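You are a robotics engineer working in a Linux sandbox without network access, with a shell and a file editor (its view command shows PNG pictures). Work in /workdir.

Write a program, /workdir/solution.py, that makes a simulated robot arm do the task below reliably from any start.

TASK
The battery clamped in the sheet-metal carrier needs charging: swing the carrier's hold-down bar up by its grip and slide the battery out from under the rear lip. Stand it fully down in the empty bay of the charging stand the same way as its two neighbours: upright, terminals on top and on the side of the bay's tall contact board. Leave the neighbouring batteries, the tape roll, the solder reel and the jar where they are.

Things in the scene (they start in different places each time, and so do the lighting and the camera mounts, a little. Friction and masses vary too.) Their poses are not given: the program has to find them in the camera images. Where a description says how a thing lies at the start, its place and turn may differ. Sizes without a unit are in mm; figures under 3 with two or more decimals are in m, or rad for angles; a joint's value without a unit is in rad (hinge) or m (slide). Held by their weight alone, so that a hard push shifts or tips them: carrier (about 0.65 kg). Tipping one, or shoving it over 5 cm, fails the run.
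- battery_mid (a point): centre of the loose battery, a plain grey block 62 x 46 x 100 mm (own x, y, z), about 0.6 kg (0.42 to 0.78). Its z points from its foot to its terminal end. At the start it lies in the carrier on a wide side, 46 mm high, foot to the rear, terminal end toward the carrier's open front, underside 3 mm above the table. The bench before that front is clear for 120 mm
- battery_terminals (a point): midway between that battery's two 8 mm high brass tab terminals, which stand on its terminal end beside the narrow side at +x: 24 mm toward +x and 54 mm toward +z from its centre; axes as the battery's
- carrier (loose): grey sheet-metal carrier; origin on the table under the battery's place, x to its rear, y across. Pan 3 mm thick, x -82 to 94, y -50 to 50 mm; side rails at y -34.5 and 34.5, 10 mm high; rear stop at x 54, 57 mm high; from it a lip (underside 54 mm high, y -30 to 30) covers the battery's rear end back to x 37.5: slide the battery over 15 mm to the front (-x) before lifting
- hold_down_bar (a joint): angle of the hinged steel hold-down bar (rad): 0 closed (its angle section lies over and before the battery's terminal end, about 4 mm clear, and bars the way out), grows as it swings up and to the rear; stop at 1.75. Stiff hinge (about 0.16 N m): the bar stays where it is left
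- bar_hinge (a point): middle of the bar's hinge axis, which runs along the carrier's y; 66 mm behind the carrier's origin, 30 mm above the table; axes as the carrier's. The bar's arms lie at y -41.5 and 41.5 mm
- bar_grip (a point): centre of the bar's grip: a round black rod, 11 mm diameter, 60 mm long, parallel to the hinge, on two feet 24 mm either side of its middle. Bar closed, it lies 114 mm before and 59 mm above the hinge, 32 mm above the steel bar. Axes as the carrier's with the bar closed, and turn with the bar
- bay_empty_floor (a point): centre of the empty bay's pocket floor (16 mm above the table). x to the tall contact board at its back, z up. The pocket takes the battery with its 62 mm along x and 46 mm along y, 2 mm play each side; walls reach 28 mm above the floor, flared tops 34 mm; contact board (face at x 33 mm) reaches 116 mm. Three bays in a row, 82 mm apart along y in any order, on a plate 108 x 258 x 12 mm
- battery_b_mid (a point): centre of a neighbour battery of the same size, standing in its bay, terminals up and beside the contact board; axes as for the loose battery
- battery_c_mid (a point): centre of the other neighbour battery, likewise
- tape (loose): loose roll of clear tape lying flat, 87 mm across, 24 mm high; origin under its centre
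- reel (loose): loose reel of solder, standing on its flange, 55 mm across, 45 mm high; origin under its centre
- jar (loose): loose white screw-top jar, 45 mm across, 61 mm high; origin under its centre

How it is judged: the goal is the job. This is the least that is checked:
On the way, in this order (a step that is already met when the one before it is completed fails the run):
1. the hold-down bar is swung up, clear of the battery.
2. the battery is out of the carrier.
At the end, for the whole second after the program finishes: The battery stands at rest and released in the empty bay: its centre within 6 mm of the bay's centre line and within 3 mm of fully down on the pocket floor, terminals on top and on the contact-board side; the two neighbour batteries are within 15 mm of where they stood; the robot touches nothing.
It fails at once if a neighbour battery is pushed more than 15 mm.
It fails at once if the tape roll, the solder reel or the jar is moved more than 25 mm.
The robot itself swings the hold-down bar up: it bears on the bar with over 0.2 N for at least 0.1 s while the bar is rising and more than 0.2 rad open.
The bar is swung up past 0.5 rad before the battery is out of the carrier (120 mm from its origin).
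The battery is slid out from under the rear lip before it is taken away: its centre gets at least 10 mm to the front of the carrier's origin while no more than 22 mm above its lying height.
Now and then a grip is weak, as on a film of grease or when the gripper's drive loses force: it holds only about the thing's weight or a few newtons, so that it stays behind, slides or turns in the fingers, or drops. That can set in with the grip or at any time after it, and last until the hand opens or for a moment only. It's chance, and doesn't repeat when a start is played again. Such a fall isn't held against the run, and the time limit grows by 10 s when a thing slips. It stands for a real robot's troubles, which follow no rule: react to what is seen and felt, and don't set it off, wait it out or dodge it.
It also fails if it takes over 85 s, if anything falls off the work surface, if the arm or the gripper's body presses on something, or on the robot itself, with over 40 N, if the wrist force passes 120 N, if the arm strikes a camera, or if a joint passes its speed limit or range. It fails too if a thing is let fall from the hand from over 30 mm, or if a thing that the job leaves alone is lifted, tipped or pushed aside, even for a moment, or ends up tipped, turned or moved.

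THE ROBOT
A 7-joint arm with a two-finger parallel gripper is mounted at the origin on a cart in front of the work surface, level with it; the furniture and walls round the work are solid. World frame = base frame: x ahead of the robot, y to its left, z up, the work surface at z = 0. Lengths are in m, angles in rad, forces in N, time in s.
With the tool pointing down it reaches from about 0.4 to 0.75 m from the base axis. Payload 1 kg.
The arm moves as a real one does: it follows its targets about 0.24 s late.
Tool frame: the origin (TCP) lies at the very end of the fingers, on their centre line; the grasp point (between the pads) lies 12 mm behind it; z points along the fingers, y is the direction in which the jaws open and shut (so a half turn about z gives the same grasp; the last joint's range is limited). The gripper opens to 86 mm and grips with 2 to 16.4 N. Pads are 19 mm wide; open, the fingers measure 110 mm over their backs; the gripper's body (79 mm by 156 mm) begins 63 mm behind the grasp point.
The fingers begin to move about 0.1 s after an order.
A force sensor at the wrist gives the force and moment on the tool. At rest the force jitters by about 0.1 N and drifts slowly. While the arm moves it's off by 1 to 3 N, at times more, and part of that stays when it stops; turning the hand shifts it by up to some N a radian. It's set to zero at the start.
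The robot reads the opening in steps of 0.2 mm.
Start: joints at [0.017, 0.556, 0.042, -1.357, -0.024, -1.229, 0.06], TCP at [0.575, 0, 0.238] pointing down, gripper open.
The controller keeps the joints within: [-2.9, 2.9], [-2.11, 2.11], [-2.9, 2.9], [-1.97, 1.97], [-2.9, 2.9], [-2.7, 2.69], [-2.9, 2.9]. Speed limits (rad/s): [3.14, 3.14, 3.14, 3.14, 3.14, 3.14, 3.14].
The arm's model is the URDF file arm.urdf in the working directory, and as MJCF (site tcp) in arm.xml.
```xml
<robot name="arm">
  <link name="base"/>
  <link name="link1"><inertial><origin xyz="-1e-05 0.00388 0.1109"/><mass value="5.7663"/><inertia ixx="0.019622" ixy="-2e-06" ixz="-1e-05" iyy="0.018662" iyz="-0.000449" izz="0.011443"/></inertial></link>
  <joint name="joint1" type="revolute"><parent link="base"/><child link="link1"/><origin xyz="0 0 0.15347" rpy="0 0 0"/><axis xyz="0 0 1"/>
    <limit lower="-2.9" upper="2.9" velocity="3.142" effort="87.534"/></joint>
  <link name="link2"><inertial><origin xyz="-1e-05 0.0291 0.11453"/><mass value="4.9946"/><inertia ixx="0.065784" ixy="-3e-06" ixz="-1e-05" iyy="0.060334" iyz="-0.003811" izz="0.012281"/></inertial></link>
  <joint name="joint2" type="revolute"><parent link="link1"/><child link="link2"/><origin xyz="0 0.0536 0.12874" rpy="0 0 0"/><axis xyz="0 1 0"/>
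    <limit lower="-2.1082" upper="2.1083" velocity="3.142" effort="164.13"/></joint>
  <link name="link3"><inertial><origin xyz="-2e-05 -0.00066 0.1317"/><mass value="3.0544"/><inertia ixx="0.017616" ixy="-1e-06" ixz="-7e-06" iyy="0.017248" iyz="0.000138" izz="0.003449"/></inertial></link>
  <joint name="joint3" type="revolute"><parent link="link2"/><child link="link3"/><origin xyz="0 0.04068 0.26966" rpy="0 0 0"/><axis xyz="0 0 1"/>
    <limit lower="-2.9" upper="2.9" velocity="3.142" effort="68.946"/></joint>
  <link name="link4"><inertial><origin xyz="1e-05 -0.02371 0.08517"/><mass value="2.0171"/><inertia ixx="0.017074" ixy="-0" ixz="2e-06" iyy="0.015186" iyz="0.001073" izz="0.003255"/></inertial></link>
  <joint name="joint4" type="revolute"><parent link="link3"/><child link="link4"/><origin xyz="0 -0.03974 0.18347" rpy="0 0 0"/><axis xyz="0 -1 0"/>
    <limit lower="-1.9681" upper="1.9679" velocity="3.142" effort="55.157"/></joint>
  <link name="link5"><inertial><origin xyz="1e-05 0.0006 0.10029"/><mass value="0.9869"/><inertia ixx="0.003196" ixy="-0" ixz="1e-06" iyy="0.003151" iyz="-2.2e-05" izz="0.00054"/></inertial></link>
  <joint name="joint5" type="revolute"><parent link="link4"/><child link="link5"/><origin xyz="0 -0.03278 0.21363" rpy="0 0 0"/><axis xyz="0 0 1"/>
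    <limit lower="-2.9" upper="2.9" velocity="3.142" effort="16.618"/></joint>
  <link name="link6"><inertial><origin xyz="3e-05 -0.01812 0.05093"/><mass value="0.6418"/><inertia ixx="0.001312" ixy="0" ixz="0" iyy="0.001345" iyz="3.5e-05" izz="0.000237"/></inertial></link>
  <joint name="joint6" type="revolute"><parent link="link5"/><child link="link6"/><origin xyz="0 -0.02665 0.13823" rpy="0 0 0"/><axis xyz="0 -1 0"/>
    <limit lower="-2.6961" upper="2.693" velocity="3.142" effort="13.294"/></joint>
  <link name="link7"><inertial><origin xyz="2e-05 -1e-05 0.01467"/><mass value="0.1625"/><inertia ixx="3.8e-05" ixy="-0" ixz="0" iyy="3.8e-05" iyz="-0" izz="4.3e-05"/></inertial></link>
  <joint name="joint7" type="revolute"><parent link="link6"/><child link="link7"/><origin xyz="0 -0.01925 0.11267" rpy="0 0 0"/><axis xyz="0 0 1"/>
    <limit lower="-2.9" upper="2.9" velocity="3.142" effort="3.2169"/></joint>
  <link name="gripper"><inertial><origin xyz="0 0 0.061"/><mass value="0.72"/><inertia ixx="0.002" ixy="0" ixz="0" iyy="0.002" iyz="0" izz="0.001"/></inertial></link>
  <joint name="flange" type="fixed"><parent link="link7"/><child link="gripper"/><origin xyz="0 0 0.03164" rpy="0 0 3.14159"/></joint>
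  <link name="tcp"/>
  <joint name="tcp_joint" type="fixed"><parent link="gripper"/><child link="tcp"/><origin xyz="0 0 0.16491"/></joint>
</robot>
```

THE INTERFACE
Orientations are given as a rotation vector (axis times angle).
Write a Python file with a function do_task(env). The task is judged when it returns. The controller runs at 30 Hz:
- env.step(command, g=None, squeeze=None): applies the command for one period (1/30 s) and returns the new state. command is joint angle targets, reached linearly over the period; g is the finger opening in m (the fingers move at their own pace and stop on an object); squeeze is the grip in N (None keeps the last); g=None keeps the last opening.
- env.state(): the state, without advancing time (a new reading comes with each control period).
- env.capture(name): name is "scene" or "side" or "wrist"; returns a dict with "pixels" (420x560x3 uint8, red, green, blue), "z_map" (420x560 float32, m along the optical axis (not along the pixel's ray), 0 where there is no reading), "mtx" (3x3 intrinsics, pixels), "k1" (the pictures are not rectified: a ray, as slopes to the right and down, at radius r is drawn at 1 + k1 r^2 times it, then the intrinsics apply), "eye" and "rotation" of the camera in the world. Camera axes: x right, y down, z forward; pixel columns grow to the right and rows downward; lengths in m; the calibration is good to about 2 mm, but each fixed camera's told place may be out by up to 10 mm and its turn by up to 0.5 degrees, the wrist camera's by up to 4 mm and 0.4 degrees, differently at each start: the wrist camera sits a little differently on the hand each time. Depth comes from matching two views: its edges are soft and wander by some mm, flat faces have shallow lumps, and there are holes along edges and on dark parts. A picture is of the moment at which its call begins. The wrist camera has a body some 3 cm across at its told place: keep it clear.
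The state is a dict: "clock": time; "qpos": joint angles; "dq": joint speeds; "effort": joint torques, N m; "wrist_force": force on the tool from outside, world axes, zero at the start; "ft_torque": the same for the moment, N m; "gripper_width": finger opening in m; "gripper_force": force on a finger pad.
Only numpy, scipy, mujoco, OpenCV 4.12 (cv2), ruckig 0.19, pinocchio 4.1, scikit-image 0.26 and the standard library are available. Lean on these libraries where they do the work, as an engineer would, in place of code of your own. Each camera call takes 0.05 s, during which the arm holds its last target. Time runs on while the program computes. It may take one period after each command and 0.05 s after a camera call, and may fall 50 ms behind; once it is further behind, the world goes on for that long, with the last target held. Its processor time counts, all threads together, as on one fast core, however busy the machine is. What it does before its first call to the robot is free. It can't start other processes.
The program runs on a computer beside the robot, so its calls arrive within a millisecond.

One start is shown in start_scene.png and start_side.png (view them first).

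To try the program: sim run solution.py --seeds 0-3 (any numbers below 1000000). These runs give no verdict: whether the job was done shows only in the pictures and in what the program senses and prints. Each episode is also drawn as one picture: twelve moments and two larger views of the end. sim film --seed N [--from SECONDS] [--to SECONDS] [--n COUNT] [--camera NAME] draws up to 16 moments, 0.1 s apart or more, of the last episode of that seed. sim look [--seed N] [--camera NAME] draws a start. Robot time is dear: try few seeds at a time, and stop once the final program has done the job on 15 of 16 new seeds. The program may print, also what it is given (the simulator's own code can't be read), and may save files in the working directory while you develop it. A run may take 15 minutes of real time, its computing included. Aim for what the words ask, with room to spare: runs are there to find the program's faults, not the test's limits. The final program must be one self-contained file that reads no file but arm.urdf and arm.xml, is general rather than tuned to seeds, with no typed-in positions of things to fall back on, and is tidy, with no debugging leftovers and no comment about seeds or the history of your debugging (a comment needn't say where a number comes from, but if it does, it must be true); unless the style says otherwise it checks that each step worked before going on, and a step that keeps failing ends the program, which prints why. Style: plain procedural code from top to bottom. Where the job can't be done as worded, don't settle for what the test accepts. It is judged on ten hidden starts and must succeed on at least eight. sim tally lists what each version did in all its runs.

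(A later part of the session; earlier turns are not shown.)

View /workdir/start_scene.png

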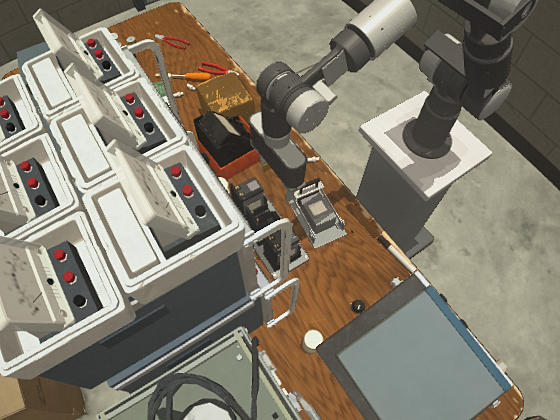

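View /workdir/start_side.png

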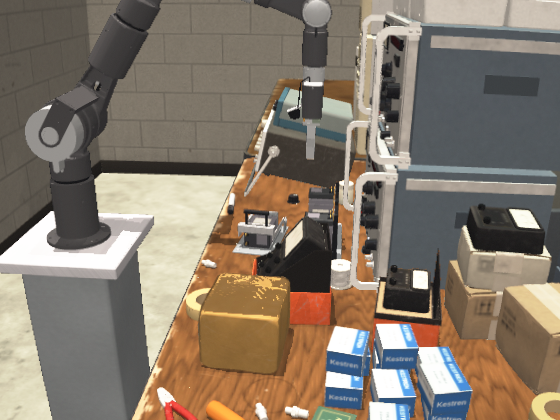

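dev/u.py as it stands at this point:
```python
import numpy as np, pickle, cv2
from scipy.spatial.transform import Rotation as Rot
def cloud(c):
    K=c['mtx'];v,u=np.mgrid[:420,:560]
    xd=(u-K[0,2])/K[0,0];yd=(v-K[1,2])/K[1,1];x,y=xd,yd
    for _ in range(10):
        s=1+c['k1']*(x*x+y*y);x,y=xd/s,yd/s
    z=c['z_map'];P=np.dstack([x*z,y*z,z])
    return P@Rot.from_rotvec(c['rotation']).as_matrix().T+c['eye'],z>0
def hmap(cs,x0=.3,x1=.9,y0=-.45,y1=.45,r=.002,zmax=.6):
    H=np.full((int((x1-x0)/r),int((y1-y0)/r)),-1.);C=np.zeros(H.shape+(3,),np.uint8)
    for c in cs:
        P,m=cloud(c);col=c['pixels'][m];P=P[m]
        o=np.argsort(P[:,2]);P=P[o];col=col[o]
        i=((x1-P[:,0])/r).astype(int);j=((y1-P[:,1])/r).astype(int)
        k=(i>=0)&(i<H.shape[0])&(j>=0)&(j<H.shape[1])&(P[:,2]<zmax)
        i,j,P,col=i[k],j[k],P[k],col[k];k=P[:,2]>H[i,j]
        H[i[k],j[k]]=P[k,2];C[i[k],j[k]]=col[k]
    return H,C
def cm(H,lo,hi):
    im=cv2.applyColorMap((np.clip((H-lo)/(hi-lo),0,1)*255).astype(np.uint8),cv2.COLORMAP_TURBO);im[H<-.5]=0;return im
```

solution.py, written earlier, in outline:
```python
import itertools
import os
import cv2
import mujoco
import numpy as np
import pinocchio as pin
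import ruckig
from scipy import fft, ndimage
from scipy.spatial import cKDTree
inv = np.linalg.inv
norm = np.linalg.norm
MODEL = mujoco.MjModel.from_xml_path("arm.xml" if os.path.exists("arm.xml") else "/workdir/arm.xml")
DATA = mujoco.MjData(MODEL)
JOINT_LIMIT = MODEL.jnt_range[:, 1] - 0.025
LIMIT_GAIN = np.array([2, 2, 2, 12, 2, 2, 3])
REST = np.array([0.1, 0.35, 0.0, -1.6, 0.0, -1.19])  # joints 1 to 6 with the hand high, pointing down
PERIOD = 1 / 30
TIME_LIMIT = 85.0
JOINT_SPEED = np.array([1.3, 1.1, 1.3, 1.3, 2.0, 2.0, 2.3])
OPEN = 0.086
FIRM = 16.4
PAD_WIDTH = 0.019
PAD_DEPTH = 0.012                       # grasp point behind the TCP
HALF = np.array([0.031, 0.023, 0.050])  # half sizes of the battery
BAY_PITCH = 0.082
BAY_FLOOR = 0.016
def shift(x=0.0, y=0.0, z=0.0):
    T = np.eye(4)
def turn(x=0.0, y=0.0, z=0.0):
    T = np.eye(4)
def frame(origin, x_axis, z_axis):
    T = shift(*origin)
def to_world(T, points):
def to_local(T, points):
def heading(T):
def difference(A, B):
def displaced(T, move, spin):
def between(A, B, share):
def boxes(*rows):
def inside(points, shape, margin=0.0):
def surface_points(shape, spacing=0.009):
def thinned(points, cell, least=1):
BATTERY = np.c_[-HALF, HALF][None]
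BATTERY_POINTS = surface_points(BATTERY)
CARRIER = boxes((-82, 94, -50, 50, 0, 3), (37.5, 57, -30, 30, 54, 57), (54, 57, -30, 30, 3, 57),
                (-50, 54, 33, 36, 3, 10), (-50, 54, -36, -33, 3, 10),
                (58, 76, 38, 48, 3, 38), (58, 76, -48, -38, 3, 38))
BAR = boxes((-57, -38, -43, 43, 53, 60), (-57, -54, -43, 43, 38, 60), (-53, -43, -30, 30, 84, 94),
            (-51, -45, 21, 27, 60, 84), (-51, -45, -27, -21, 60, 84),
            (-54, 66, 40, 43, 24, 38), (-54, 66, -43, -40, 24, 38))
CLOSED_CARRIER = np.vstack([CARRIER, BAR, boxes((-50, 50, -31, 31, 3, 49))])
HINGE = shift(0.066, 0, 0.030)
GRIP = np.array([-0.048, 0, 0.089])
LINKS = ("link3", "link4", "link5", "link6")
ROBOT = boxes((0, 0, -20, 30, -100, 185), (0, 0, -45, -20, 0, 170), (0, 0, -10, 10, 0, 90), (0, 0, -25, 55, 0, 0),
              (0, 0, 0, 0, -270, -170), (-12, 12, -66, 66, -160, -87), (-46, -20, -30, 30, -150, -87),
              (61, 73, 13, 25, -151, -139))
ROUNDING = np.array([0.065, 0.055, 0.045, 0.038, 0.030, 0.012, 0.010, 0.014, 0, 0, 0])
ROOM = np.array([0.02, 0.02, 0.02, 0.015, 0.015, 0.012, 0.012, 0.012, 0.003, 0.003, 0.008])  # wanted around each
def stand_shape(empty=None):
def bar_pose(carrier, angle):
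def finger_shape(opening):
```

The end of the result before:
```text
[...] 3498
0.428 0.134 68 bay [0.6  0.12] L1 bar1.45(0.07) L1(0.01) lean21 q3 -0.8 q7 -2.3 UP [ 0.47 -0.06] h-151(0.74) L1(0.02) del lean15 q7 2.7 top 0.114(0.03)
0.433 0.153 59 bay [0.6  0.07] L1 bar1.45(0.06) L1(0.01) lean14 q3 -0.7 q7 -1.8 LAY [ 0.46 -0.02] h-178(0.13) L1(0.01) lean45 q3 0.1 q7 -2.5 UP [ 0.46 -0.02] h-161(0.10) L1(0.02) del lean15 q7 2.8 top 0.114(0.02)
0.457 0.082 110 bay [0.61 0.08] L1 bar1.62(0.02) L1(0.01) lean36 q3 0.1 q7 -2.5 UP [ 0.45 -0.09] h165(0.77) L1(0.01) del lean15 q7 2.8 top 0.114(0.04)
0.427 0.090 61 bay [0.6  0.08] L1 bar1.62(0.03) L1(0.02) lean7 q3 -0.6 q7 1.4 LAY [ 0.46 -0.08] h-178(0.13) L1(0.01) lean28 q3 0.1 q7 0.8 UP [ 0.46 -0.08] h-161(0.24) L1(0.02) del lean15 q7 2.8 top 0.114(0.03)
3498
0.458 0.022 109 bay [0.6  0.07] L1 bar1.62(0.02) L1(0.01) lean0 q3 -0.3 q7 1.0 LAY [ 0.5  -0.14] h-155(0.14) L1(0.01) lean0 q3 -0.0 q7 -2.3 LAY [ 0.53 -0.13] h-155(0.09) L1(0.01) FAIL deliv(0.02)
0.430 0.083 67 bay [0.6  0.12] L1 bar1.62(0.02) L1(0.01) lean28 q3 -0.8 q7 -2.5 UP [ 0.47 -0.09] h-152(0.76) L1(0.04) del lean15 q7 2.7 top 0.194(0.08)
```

```bash
cd /workdir; sed -i "s/_wrap('plan_delivery',.*$/_wrap('with_most_room',lambda a,r:r[3] if np.isscalar(r[3]) else 'top %.3f'%max(tool_pose(q)[2,3] for q in r[-1]))/" dev/mk.py; python3 dev/mk.py; sim run dev/dbg.py --seeds 0-1
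```

```text
seed 0: ran (40.63 s, 0.62 s of it while the program computed)
  peaks (forces smoothed over 0.04 s; joint_speed as a share of its limit): {'wrist_N': 11.02, 'joint_speed': 0.73}
  printed:
       [  0.0-  3.1 cpu 0.50] survey stand [601.8  95.3   0. ] h3 zz1.000 empty 1 carrier [448.5 119.2   0. ] h78 zz1.000
      3.1 s  found the carrier and the empty bay
       [  3.1-  3.1 cpu 0.05] plan_bar_swing 
       [  3.1-  3.1 cpu 0.05] with_most_room 1.45
       [  9.9- 12.3 cpu 0.07] look_into_carrier [447.2 128.2   0. ] h78 zz1.000
     12.3 s  the bar stands at 1.38 rad
       [ 12.3- 12.3 cpu 0.03] spot_battery [448.9 127.7  26.3] h168 zz-0.002
       [ 12.3- 12.4 cpu 0.09] plan_stand_up goal [417.5 -32.5  50. ] h65 zz1.000 lean 45
       [ 16.1- 16.1 cpu 0.03] held_battery d [-1.3 -0.  -1.5] rot [ 0.1 -0.1 -0. ] w 61.9 gf 16.4 F [-5.1 -1.6  1.1]
       [ 16.9- 17.0 cpu 0.04] held_battery d [ 4.2 -0.   4. ] rot [ 0.9 -0.1 -0.6] w 61.9 gf 16.4 F [-5.6 -3.7 -5.3]
       [ 20.3- 20.4 cpu 0.03] held_battery d [-0.6  0.   0.6] rot [-0.1 -0.1 -0.1] w 61.9 gf 16.4 F [ 1.8 -0.5 -6.8]
       [ 21.7- 23.3 cpu 0.01] lower_until_contact F [ 2.7 -1.1  5.1] dz 1.7
       [ 26.5- 26.5 cpu 0.02] spot_battery [416.1 -31.2  50.7] h65 zz1.000
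     26.5 s  the battery is at [ 0.416 -0.031  0.051]
       [ 26.5- 26.6 cpu 0.05] with_most_room top 0.194
       [ 30.2- 30.2 cpu 0.04] held_battery d [-3.2 -0.  -1.1] rot [-0.1 -0.2  0.1] w 45.9 gf 16.4 F [-5.2 -1.8 -5.3]
       [ 33.5- 33.6 cpu 0.03] held_battery d [-3.   0.3 -1.1] rot [-0.7 -0.3 -0. ] w 45.9 gf 16.4 F [-0.2  0.  -5.5]
       [ 34.5- 36.8 cpu 0.03] lower_until_contact F [-7.4  0.1  8.8] dz 3.3
       [ 39.2- 39.3 cpu 0.06] spot_battery [598.2 175.7  66.6] h3 zz1.000
     39.3 s  the battery is at [0.598 0.176 0.067]
     39.3 s  done: the battery stands in the bay
    log 849032
seed 1: ran (44.89 s, 0.68 s of it while the program computed)
  peaks (forces smoothed over 0.04 s; joint_speed as a share of its limit): {'wrist_N': 14.38, 'joint_speed': 0.73}
  printed:
       [  0.0-  2.9 cpu 0.50] survey stand [610.7  26.7   0. ] h1 zz1.000 empty -1 carrier [449.9 -16.6   0. ] h97 zz1.000
      2.9 s  found the carrier and the empty bay
       [  2.9-  2.9 cpu 0.01] plan_bar_swing 
       [  2.9-  2.9 cpu 0.01] with_most_room 1.62
       [  9.3- 11.7 cpu 0.07] look_into_carrier [445.5 -16.1   0. ] h98 zz1.000
     11.7 s  the bar stands at 1.56 rad
       [ 11.7- 11.7 cpu 0.03] spot_battery [448.2 -15.6  25.9] h-172 zz0.003
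       [ 11.7- 11.9 cpu 0.19] plan_stand_up goal [ 432.5 -167.5   50. ] h119 zz1.000 lean 45
       [ 15.5- 15.6 cpu 0.03] held_battery d [-1.4 -0.  -1.5] rot [0.  0.1 0.5] w 61.9 gf 16.4 F [ 1.2  2.8 -5.6]
       [ 16.4- 16.4 cpu 0.04] held_battery d [-1.4 -0.  -1.5] rot [ 0.4 -0.2  0.2] w 61.9 gf 16.4 F [ 0.8  3.1 -5.2]
       [ 19.2- 19.2 cpu 0.03] held_battery d [-0.7 -0.   0.7] rot [-0.1 -0.2 -0.1] w 61.9 gf 16.4 F [ 2.   1.6 -8.6]
       [ 19.2- 21.3 cpu 0.02] lower_until_contact F [5.  4.5 4. ] dz 1.7
       [ 24.6- 24.6 cpu 0.04] spot_battery [ 432.3 -167.7   50.5] h120 zz1.000
     24.6 s  the battery is at [ 0.432 -0.168  0.051]
       [ 24.6- 24.6 cpu 0.02] with_most_room top 0.114
       [ 28.0- 28.0 cpu 0.04] held_battery d [-4.6 -1.8 11.2] rot [ 0.3 -0.5 -0.6] w 46.0 gf 16.4 F [ 1.1  6.5 -1.8]
     28.0 s  the battery stayed behind
       [ 28.0- 29.4 cpu 0.01] lower_until_contact F [-1.   3.4  3.3] dz 0.2
       [ 31.9- 31.9 cpu 0.04] spot_battery [ 431.9 -168.6   50.5] h-60 zz1.000
     31.9 s  the battery is at [ 0.432 -0.169  0.05 ]
       [ 31.9- 31.9 cpu 0.02] with_most_room top 0.114
       [ 35.4- 35.5 cpu 0.03] held_battery d [-2.7 -1.2 -1. ] rot [ 1.4 -0.3 -1.7] w 45.9 gf 16.4 F [ 0.2  6.4 -6. ]
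       [ 38.0- 38.1 cpu 0.03] held_battery d [-2.6 -0.7 -0.9] rot [ 0.3 -0.2 -0.3] w 45.9 gf 16.4 F [-0.6  0.4 -5.8]
       [ 38.9- 41.1 cpu 0.03] lower_until_contact F [-9.   1.7 11.2] dz 3.4
       [ 43.5- 43.5 cpu 0.03] spot_battery [612.2 -55.5  66.6] h1 zz1.000
     43.5 s  the battery is at [ 0.612 -0.056  0.067]
     43.5 s  done: the battery stands in the bay
    log 866933
seed 0 drawn, picture: /workdir/pics/film_11_0.png
seed 1 drawn, picture: /workdir/pics/film_11_1.png
2 run
```

View /workdir/pics/film_11_1.png

```bash
cd /workdir/dev; cat > v.py <<'E'
from u import *
import sys
L=pickle.load(open(f'log_{sys.argv[1]}.pkl','rb'))
w=[cv2.putText(c['pixels'][...,::-1].copy(),'%d: %.1f'%(i,s['clock']),(5,400),0,.8,(0,255,255),2) for i,(n,s,c) in enumerate(L['caps']) if n=='wrist'][-12:]
w+=[w[0]*0]*(-len(w)%3)
cv2.imwrite('a.png',np.vstack([np.hstack(w[i:i+3]) for i in range(0,len(w),3)]))
E
cat > f.py <<'E'
import sys;sys.path.insert(0,'..')
from solution import *
import pickle
np.set_printoptions(suppress=True,linewidth=200,precision=1,floatmode='fixed')
L=pickle.load(open(f'log_{sys.argv[1]}.pkl','rb'));a,b,n=map(float,sys.argv[2:5]);St=L['steps']
for i,(q,k,s) in enumerate(St):
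    if a<=s['clock']<=b and i%n==0:
        p=tool_pose(s['qpos'])[:3,3];print('%.2f'%s['clock'],p*1e3,(p-tool_pose(St[i-7][0])[:3,3])*1e3,s['wrist_force'],s['ft_torque']*100,'%.1f %.1f'%(s['gripper_width']*1e3,s['gripper_force']))
E
python3 v.py 866933; python3 f.py 849032 4.5 10 5; echo; python3 f.py 849032 14.5 17.5 4; echo;  python3 f.py 866933 38 41.5 4; echo; python3 f.py 866933 26.5 28.2 3
```

View /workdir/dev/a.png

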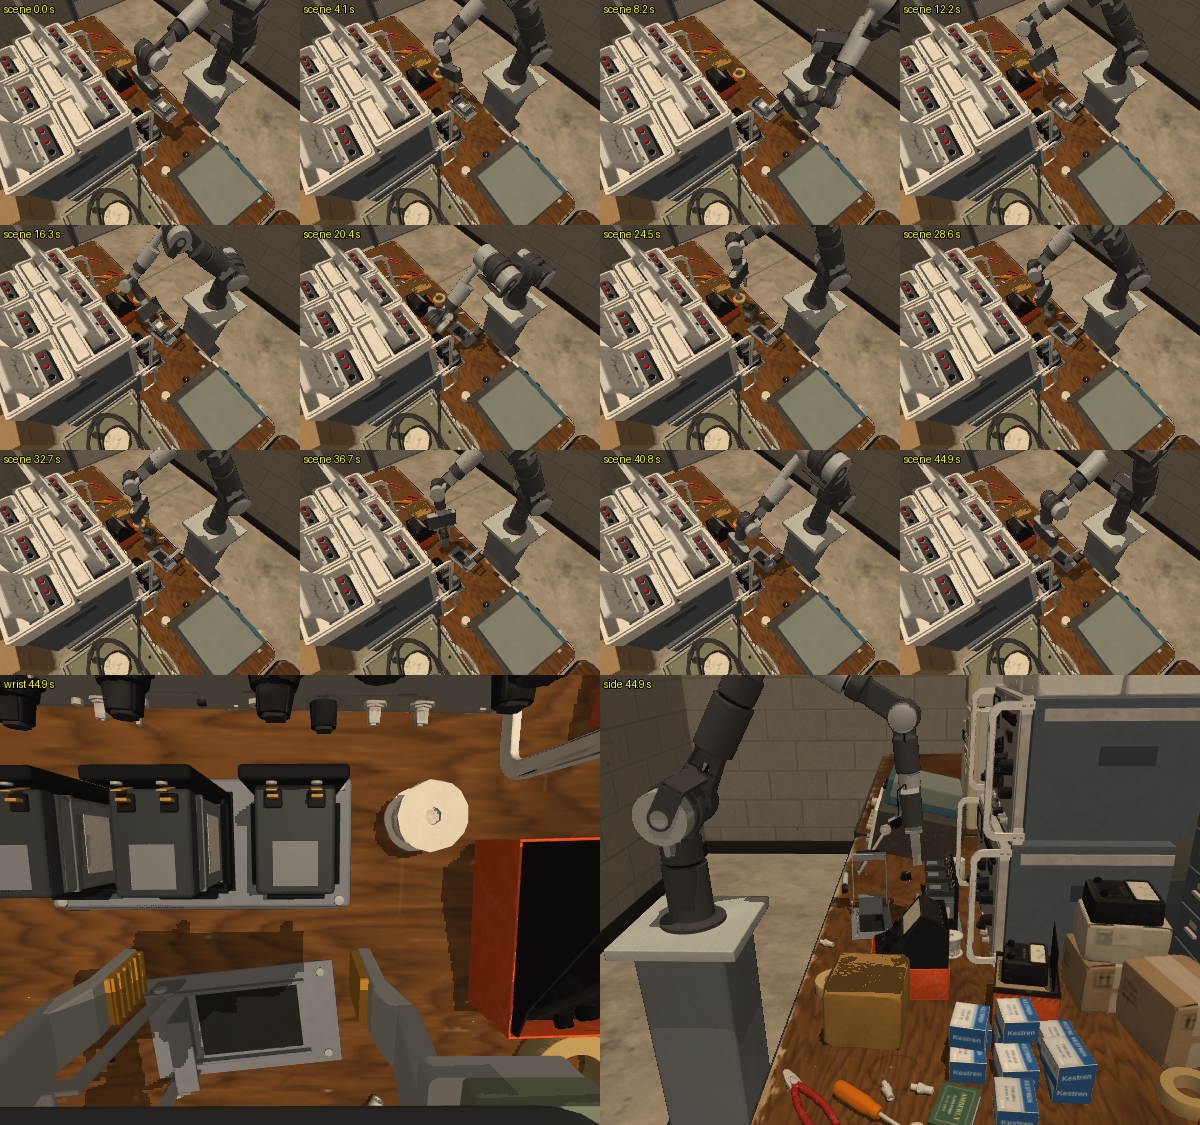

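```text
4.54 [436.3  63.2 114.3] [-0.6  0.4 -0.8] [ 1.5 -0.0  2.3] [-18.5  -0.8  -1.8] 34.0 0.0
4.71 [438.7  64.7 107.7] [ 1.4 -0.0 -2.3] [ 0.7 -1.3  3.2] [-17.9  -0.5  -2.4] 34.0 0.0
4.88 [441.1  72.5  94.2] [ 2.7  2.6 -1.2] [ 1.3 -0.9  2.2] [-15.0  -0.3  -1.8] 34.0 0.0
5.04 [440.2  74.7  83.1] [ 0.8 -0.1  1.3] [ 0.9 -1.0  1.8] [-19.0  -0.2  -2.7] 34.0 0.0
5.21 [440.0  75.9  79.2] [ 0.4 -0.2  1.3] [ 1.1 -1.0  2.2] [-19.7   0.2  -2.0] 34.0 0.0
5.38 [440.0  76.2  78.3] [0.3 0.0 0.6] [ 1.1 -0.4  2.5] [-19.0   0.3  -1.7] 34.0 0.0
5.54 [439.9  76.8  78.1] [0.2 0.6 0.4] [1.6 1.6 2.9] [  9.6 -10.0  -4.9] 11.4 0.7
5.71 [439.9  76.9  78.0] [0.3 0.7 0.3] [1.4 0.1 2.4] [-8.1 -4.5 -1.3] 10.7 5.0
5.88 [439.9  76.9  78.0] [0.2 0.7 0.3] [1.4 0.5 2.4] [-1.3 -4.7 -0.4] 10.7 5.0
6.04 [439.2  76.9  78.2] [-0.6  0.1 -0.6] [ 4.0 -0.2 -0.0] [-25.1 -35.1 -13.6] 10.7 5.0
6.21 [436.5  80.0  83.6] [-4.2 -1.1 -2.9] [ 2.3  0.2 -1.5] [-21.1 -32.4 -15.1] 10.7 5.0
6.38 [437.5  87.2  96.0] [-5.0 -3.5 -4.3] [ 2.9 -0.6 -1.8] [-34.3 -22.4 -11.0] 10.7 5.0
6.54 [439.8  97.3 108.7] [-5.2 -5.6 -5.0] [ 1.0 -3.2 -0.3] [-53.3 -18.9 -10.1] 10.8 5.0
6.71 [442.5 109.1 119.9] [-5.4 -7.9 -5.1] [ 2.8 -3.8  3.2] [-76.6  -6.7  -7.0] 10.8 5.0
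6.88 [445.5 122.8 129.1] [-5.6 -9.7 -5.0] [ 1.2 -5.1  5.6] [-84.6   8.1  -2.9] 10.8 5.0
7.04 [449.5 139.5 135.4] [-5.0 -9.7 -5.3] [ 0.1 -5.0  5.1] [-77.5  15.6  -1.0] 10.7 5.0
7.21 [453.6 156.0 140.3] [ -4.6 -10.7  -4.6] [-1.5 -4.5  9.8] [-77.9  39.7   1.7] 10.7 5.0
7.38 [458.0 175.7 144.4] [-3.9 -8.9 -1.8] [ 0.2 -2.3  4.4] [-46.6  27.2  -0.1] 10.7 5.0
7.54 [462.4 194.7 145.0] [-3.2 -7.7  0.1] [-1.5 -0.6  9.5] [-15.7  55.5   0.2] 10.7 5.0
7.71 [466.6 212.1 142.6] [-2.4 -6.6  1.3] [-1.4  1.4  9.7] [11.9 39.7 -3.3] 10.7 5.0
7.88 [468.6 220.5 140.6] [-2.1 -6.3  2.0] [-0.6  1.7  9.9] [21.2 33.0 -2.9] 10.8 5.0
8.04 [469.1 222.7 140.0] [-1.8 -5.0  1.7] [-1.0  1.1  9.4] [23.3 34.3 -2.4] 10.7 5.0
8.21 [469.2 223.2 139.8] [-1.7 -4.6  1.6] [-1.1  1.1  9.5] [22.2 35.3 -3.0] 10.7 5.0
8.38 [469.2 223.3 139.8] [-1.6 -4.5  1.5] [-0.9  0.9  9.1] [21.4 35.7 -3.2] 10.7 5.0
8.54 [469.2 223.3 139.8] [-1.6 -4.4  1.5] [-0.9  0.9  9.4] [21.5 36.6 -2.5] 10.7 5.0
8.71 [469.2 223.3 139.8] [-1.6 -4.4  1.5] [-0.9  0.8  9.4] [21.7 36.0 -2.7] 10.7 5.0
8.88 [469.2 223.4 139.8] [-1.6 -4.4  1.6] [-1.0  0.8  9.4] [22.5 37.5 -3.1] 10.5 16.4
9.04 [469.2 223.0 137.6] [-1.7 -4.8 -0.6] [ 1.0 -1.1  1.6] [-3.6 -5.6 -1.3] 24.0 0.0
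9.21 [469.6 225.8 137.7] [-1.2 -1.9 -0.6] [ 0.8 -1.3  0.2] [-3.6 -4.8 -1.0] 25.0 0.0
9.38 [470.2 227.7 138.1] [-0.7 -0.0 -0.2] [ 1.2 -0.3  0.7] [-2.2 -4.8 -1.1] 25.0 0.0
9.54 [468.7 228.5 139.6] [-2.1  0.8 -0.7] [ 1.6 -0.1 -1.3] [ 0.4 -5.4 -0.5] 25.0 0.0
9.71 [470.3 228.2 157.0] [-0.6  0.4  1.0] [ 0.8 -0.5 -0.1] [-2.1 -5.6 -1.2] 25.0 0.0
9.88 [471.3 228.3 174.7] [ 0.4  0.5 -2.1] [0.7 0.0 1.1] [-1.9 -3.7 -0.6] 25.0 0.0

14.59 [449.9 132.6  25.1] [-0.4 -1.9  1.7] [-5.7 -2.9  1.2] [-47.8  23.6  18.2] 78.0 0.0
14.72 [450.4 133.9  23.7] [-0.0 -1.1  0.9] [-5.9 -3.5  1.5] [-47.2  22.7  17.4] 78.0 0.0
14.86 [450.6 134.5  23.2] [ 0.1 -0.6  0.4] [-6.0 -3.4  1.3] [-47.3  23.0  17.8] 78.0 0.0
14.99 [450.6 134.8  23.0] [ 0.1 -0.3  0.2] [-5.7 -3.2  1.5] [-48.2  23.2  17.9] 66.7 0.0
15.12 [451.2 134.6  22.9] [ 0.7 -0.4  0.1] [-5.3 -3.5  1.7] [-50.2   6.5   9.7] 61.9 16.4
15.26 [451.2 134.6  22.9] [ 0.7 -0.5  0.1] [-5.2 -3.7  1.8] [-49.2   4.7   7.2] 61.9 16.4
15.39 [451.2 134.6  22.9] [ 0.7 -0.4  0.1] [-5.3 -3.8  2.3] [-45.7   4.0   5.9] 61.9 16.4
15.53 [451.1 134.6  22.9] [0.9 0.9 0.0] [-4.3 -3.1  1.4] [-49.9  -1.5  -5.2] 61.9 16.4
15.66 [448.7 131.1  23.0] [-0.5  2.3 -0.3] [-3.2 -2.0 -0.3] [-54.8  -2.0   9.3] 61.9 16.4
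15.79 [446.6 122.1  23.0] [-0.9  1.6 -0.8] [-4.1 -1.5 -0.3] [-59.2   3.2  13.4] 61.9 16.4
15.93 [444.7 113.6  23.1] [-0.9  1.4 -1.3] [-5.1 -1.7 -0.6] [-50.3   8.8  23.6] 61.9 16.4
16.06 [443.9 108.3  23.1] [-0.7  1.1 -1.7] [-5.0 -2.2  1.0] [-40.7   3.8  21.7] 61.9 16.4
16.24 [443.4 106.2  23.1] [-1.0  0.3 -1.8] [-5.2 -1.7  1.1] [-32.1  -1.8  18.9] 61.9 16.4
16.38 [443.1 105.0  23.1] [-1.2 -0.8 -1.8] [-6.1 -2.7 -2.0] [-69.3  19.8  22.1] 61.9 16.4
16.51 [443.2 103.7  23.5] [-1.2 -2.2 -1.7] [-5.7 -2.8 -5.4] [-138.0   41.2   16.4] 61.9 16.4
16.64 [443.8 103.9  27.8] [-0.6 -2.0 -0.4] [-5.7 -3.2 -5.4] [-139.3   41.7   16.3] 61.9 16.4
16.77 [444.5 105.1  34.4] [ 0.1 -0.7 -0.2] [-6.3 -2.9 -5.0] [-133.9   39.0   15.8] 61.9 16.4
16.91 [444.5 105.5  39.5] [ 0.1 -0.3 -1.0] [-5.3 -3.3 -5.0] [-130.0   40.0   18.4] 61.9 16.4
17.09 [444.1 105.7  41.9] [-0.2 -0.1 -0.8] [-5.7 -3.3 -4.8] [-132.4   40.5   18.3] 61.9 16.4
17.23 [444.0 105.9  42.5] [-0.3  0.0 -0.3] [-5.7 -3.4 -5.5] [-134.1   41.5   17.6] 61.9 16.4
17.36 [443.7 105.8  44.9] [-0.7 -0.0  1.4] [-6.1 -3.7 -6.1] [-138.5   42.0   17.4] 61.9 16.4
17.49 [443.1 106.0  53.2] [-1.2  0.1  3.3] [-5.4 -2.7 -6.9] [-141.1   40.9   17.6] 61.9 16.4

38.05 [606.9 -54.9 114.6] [-1.0  0.5  0.2] [-0.6  0.4 -5.8] [-1.3 46.4  0.6] 45.9 16.4
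38.23 [607.5 -55.1 114.4] [-0.4  0.2  0.0] [-0.2  0.0 -5.9] [-3.4 46.2 -0.2] 45.9 16.4
38.37 [607.8 -55.2 114.3] [-0.1  0.2 -0.1] [-0.5 -0.1 -5.4] [-0.4 46.9  0.5] 45.9 16.4
38.50 [608.8 -56.4 114.0] [ 0.4 -1.0 -0.1] [-0.2  0.2 -5.7] [-0.9 48.1  0.4] 45.9 16.4
38.63 [611.7 -56.7 112.6] [ 0.4 -1.1  0.2] [-0.2  0.2 -6.0] [-4.7 46.5 -1.6] 45.9 16.4
38.77 [614.6 -54.8 110.1] [-0.5  1.2  0.1] [-0.5  0.5 -5.1] [ 3.8 45.6  1.5] 45.9 16.4
38.90 [616.0 -56.1 109.2] [-0.9 -0.0  0.3] [-0.9 -0.2 -6.5] [-3.3 45.6 -0.3] 45.9 16.4
39.03 [616.7 -56.3 109.0] [-0.4 -0.2  0.2] [-0.8  0.4 -5.6] [-0.9 46.9 -0.3] 45.9 16.4
39.17 [616.9 -56.1 108.8] [-0.1 -0.0  0.0] [-0.8  0.2 -5.7] [-0.1 47.5  0.2] 45.9 16.4
39.30 [617.6 -56.3 108.4] [ 0.5 -0.2 -0.1] [-1.2  0.2 -5.4] [-1.7 48.7 -0.2] 45.9 16.4
39.43 [618.1 -56.3 107.0] [ 1.0 -0.1  0.2] [-2.1  0.3 -5.2] [-0.1 78.8  3.0] 45.9 16.4
39.57 [618.2 -56.5 103.8] [ 1.0 -0.4  0.5] [-3.2 -0.4 -4.9] [-1.3 96.5  4.5] 45.9 16.4
39.70 [618.1 -56.4  99.6] [ 0.9 -0.2  0.2] [-2.5  0.4 -5.1] [-1.3 86.6  3.0] 45.9 16.4
39.83 [618.1 -56.2  95.5] [ 0.7 -0.1  0.1] [-2.6  0.4 -5.1] [-0.4 80.0  2.7] 45.9 16.4
39.97 [618.1 -56.2  91.5] [ 0.6 -0.1  0.1] [-1.8 -0.3 -5.4] [-0.8 75.7  1.5] 45.9 16.4
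40.10 [618.1 -56.1  87.4] [ 0.5 -0.0 -0.0] [-2.5 -0.1 -5.6] [-1.2 72.4  1.9] 45.9 16.4
40.23 [618.0 -56.2  83.4] [ 0.4 -0.1 -0.1] [-1.5  1.3 -4.9] [-1.2 69.8  1.6] 45.9 16.4
40.37 [618.0 -56.1  79.3] [ 0.3 -0.0 -0.1] [-1.7 -0.4 -5.4] [-1.1 69.6  1.2] 45.9 16.4
40.50 [618.1 -56.1  75.3] [ 0.2 -0.0 -0.1] [-1.4 -0.0 -5.6] [-0.5 68.3  1.7] 45.9 16.4
40.63 [618.0 -56.1  71.4] [ 0.1 -0.0 -0.0] [-1.5 -0.5 -5.7] [-0.6 67.5  1.8] 45.9 16.4
40.77 [618.2 -56.2  69.3] [ 0.2 -0.1  1.3] [-3.1  1.0 -0.9] [32.3 82.3 11.2] 45.9 16.4
40.90 [618.2 -56.2  69.3] [ 0.2 -0.1  3.1] [-7.4  1.4  7.8] [ 53.5 118.3  18.2] 45.9 16.4
41.03 [618.2 -56.2  69.2] [ 0.1 -0.1  3.4] [-8.2  1.4  9.8] [ 59.6 125.2  20.8] 45.9 16.4
41.17 [618.2 -56.2  69.2] [ 0.1 -0.1  2.4] [-9.1  1.7 11.7] [ 68.9 131.2  23.4] 45.9 16.4
41.30 [623.8 -56.9  69.5] [ 5.7 -0.8  1.2] [4.3 0.4 1.8] [ -0.8 -16.7   1.4] 52.1 0.0
41.43 [622.3 -56.8  69.2] [ 4.2 -0.7  0.9] [ 0.6 -0.0  1.9] [-1.4  3.4  0.5] 64.9 0.0

26.55 [ 431.9 -165.6   57.9] [0.7 0.1 2.2] [-0.6  5.0  0.5] [-11.7  -6.7  -2.3] 78.0 0.0
26.65 [ 431.5 -165.2   55.2] [ 0.7 -0.1  2.0] [-0.2  5.4  1.4] [-11.9  -7.0  -1.7] 78.0 0.0
26.75 [ 431.3 -165.2   54.1] [ 0.5 -0.2  1.2] [-0.3  5.4  1.2] [-11.8  -7.9  -2.1] 78.0 0.0
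26.85 [ 431.2 -165.2   53.5] [ 0.4 -0.1  0.6] [-0.3  5.4  1.4] [-11.8  -7.0  -1.6] 78.0 0.0
26.95 [ 431.1 -165.1   53.3] [ 0.3 -0.1  0.4] [-0.0  5.6  1.4] [-12.2  -6.0  -1.5] 71.8 0.0
27.05 [ 431.0 -165.1   53.1] [ 0.2 -0.1  0.2] [-0.2  5.6  1.4] [-12.0  -7.0  -2.0] 55.3 0.0
27.15 [ 431.4 -164.8   53.0] [0.6 0.3 0.1] [0.2 5.0 1.6] [ -7.4 -17.0  -5.1] 46.0 16.4
27.25 [ 431.4 -164.8   53.0] [0.6 0.3 0.1] [0.5 5.8 1.4] [ -0.6 -19.4  -5.2] 46.0 16.4
27.35 [ 431.4 -164.8   53.0] [0.6 0.2 0.1] [0.4 5.8 1.3] [  7.4 -31.3  -6.7] 45.9 16.4
27.45 [ 431.5 -164.8   53.0] [0.7 0.2 0.1] [0.4 5.7 0.7] [ -0.7 -28.0  -6.7] 45.9 16.4
27.55 [ 431.5 -164.8   53.0] [ 0.7  0.2 -0.3] [0.7 5.2 0.2] [ -8.7 -34.8  -8.6] 45.9 16.4
27.65 [ 430.8 -164.4   53.3] [-0.0  0.7 -2.1] [ 2.4  4.4 -2.0] [-18.8 -61.6 -10.4] 45.9 16.4
27.75 [ 428.2 -163.0   57.2] [-2.6  2.1 -2.6] [-0.2  6.8 -1.4] [  2.7 -40.7  -5.7] 45.9 16.4
27.85 [ 428.3 -163.5   61.7] [-2.5  1.6 -2.7] [ 0.7  6.7 -1.2] [  6.9 -49.2  -7.8] 46.0 16.4
27.95 [ 428.3 -163.6   64.6] [-2.5  1.5 -2.6] [ 0.9  6.2 -1.6] [  7.0 -52.4  -7.6] 46.0 16.4
28.10 [ 428.4 -164.3   66.7] [-2.4  0.8 -1.2] [ 0.7  6.7 -1.2] [  6.4 -34.5  -3.2] 45.9 16.4
28.20 [ 428.6 -164.3   67.2] [-2.2  0.7 -0.7] [-0.3  6.6 -1.5] [ -1.2 -17.5  -0.8] 45.9 16.4
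```

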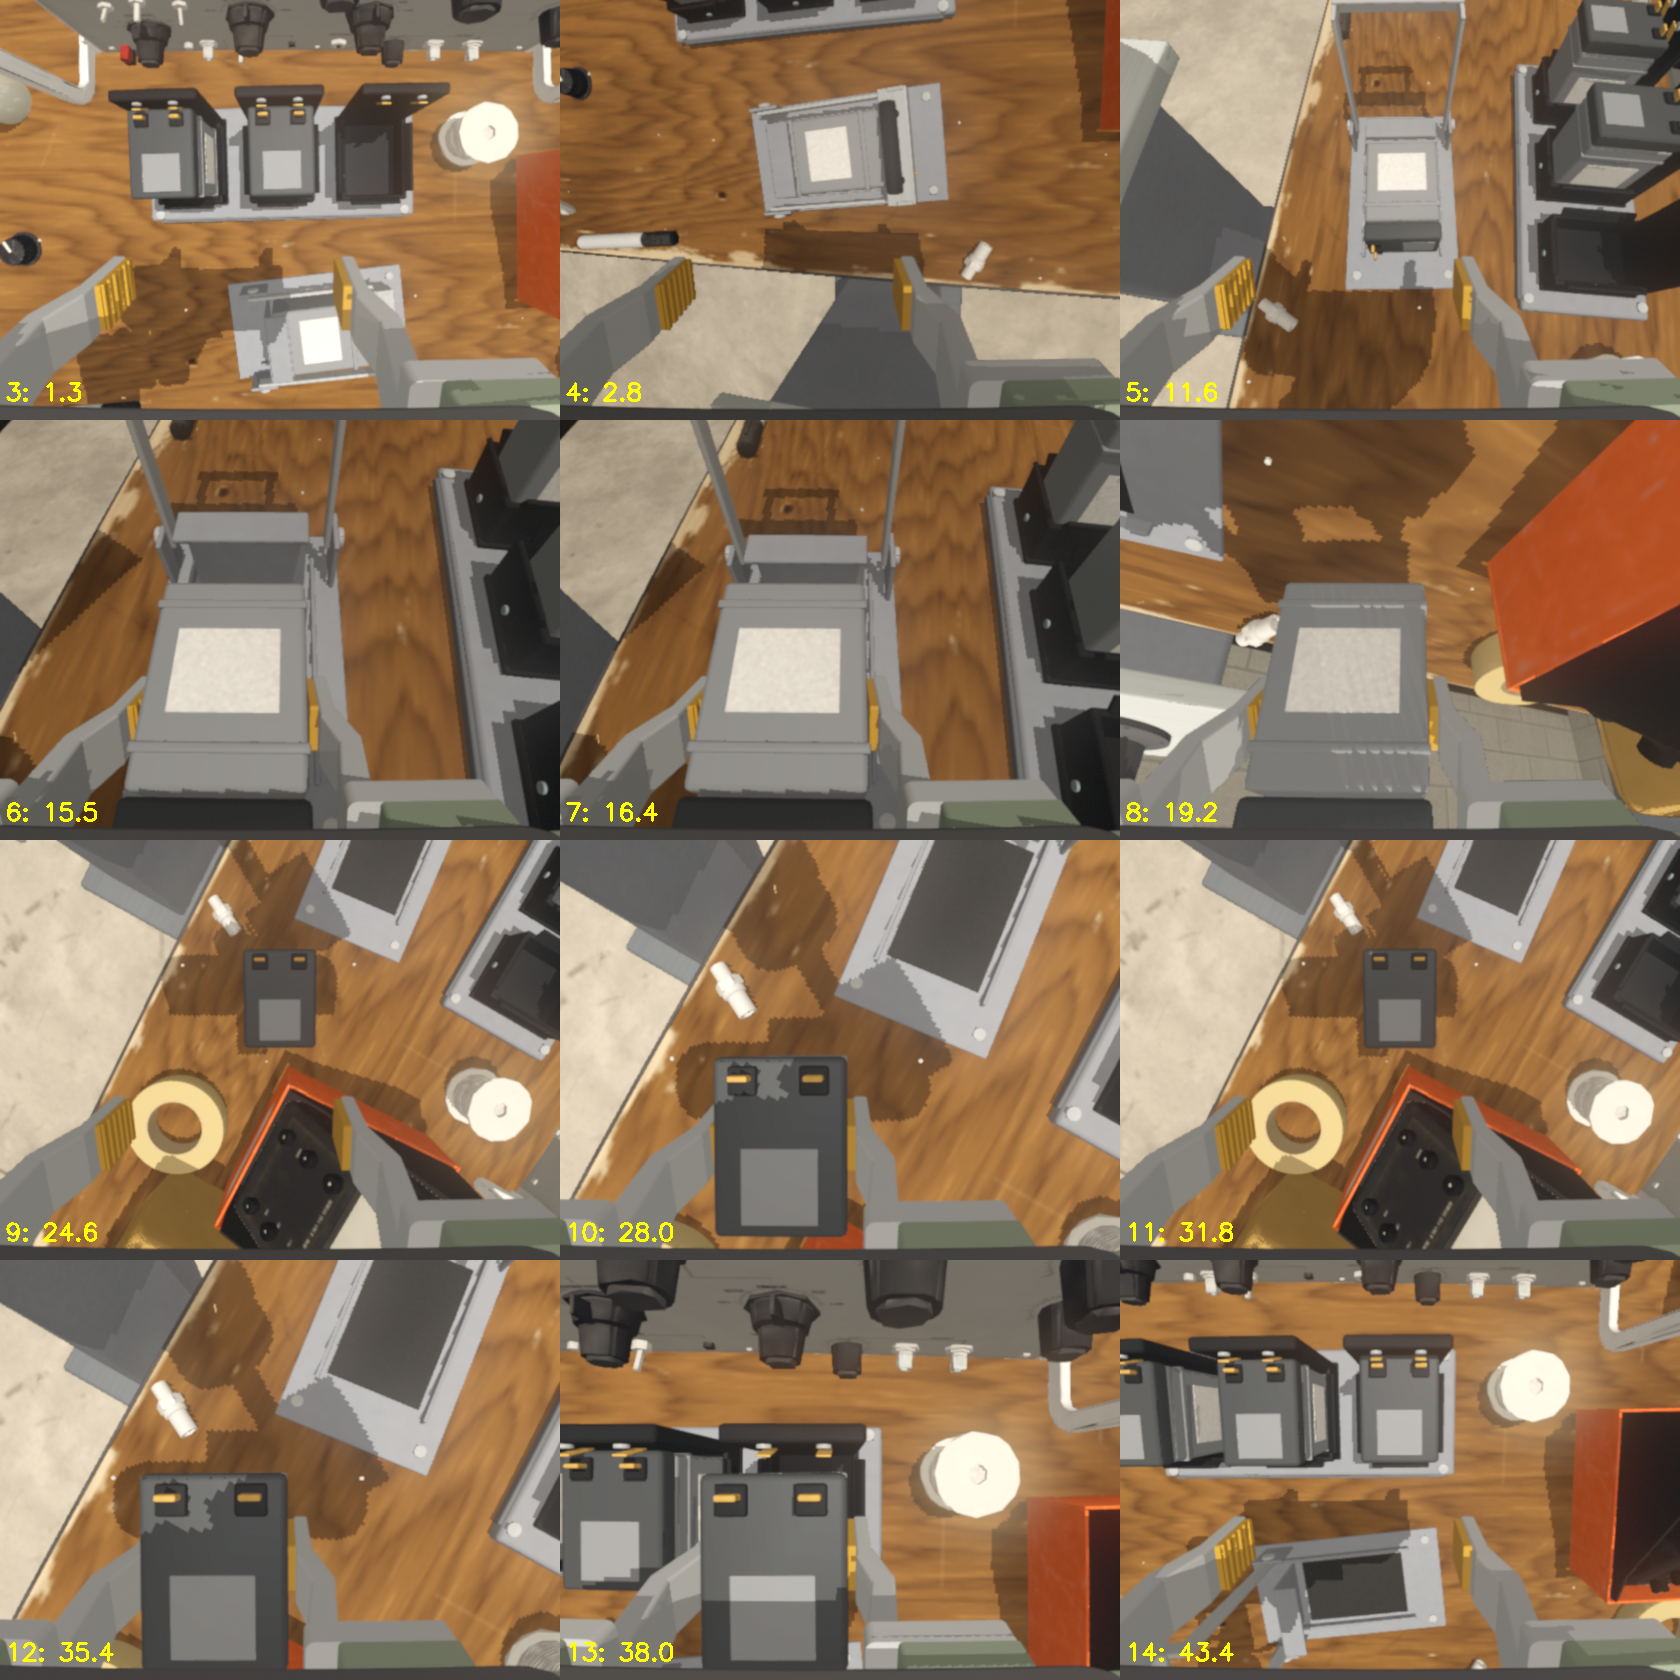

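```bash
cd /workdir/dev; cat > rp.py <<'E'
import sys;sys.path.insert(0,'..')
from solution import *
import solution as S, pickle
from u import cm
np.set_printoptions(suppress=True,linewidth=200,precision=2)
class E:
    def state(s):return s.s
    def capture(s,n):return s.c
def load(k):
    L=pickle.load(open(f'log_{k}.pkl','rb'));arm={'env':E()}
    def at(i):
        _,arm['env'].s,arm['env'].c=L['caps'][i];arm['state']=arm['env'].s;return wrist_view(arm)
    at(0);return L,arm,at
def draw(v,items,z=2):
    im=cv2.resize(v['pixels'][...,::-1],None,fx=z,fy=z);d=cv2.resize(cm(np.where(v['valid'],v['points'][...,2],-1),0,.17),None,fx=z,fy=z,interpolation=0)
    for shape,T in items:
        for b in shape:
            c=np.array(list(itertools.product(*b)));p=cv2.projectPoints(to_local(v['pose'],to_world(T,c)),np.zeros(3),np.zeros(3),v['mtx'],v['lens'])[0][:,0];p=((p+.5)*z-.5).round().astype(int)
            for i in range(8):
                for m in(1,2,4):
                    for I in(im,d):cv2.line(I,tuple(p[i]),tuple(p[i^m]),(255,0,255),1)
    return np.hstack([im,d])
E
cat > t7.py <<'E'
from rp import *
L,arm,at=load(866933);W=L['world'];o=[]
held=inv(top_grasps(np.eye(4))[0]);at(13);v,b=held_battery(arm,held)
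pts=v['cloud'][::3];pts=pts[~inside(to_local(b,pts),BATTERY,.009)]
st=fit(pts,stand_shape(W['empty']),W['stand'],v['eye'],(0,1,2,5),.006);print(st[:3,3]*1e3,W['stand'][:3,3]*1e3,arm['mount_error'])
o.append(draw(v,[(BATTERY,b),(stand_shape(W['empty'])[[0,1,6,10]],st)])[250:])
v=at(11);b=spot_battery(v,dict(W,bar=1.56));o.append(draw(v,[(BATTERY,b)])[150:500])
L,arm,at=load(849032);held=inv(grasp_pose(shift(-.001,0,.005),-.79,0))@frame([0,0,0],[0,1,0],[-1,0,0]);at(7);v,b=held_battery(arm,held);o.append(draw(v,[(BATTERY,b)])[250:])
cv2.imwrite('a.png',np.vstack(o))
E
python3 t7.py
```

View /workdir/dev/a.png

```text
[610.53  26.46   0.55] [610.74  26.73   0.  ] [-0. -0.]
```

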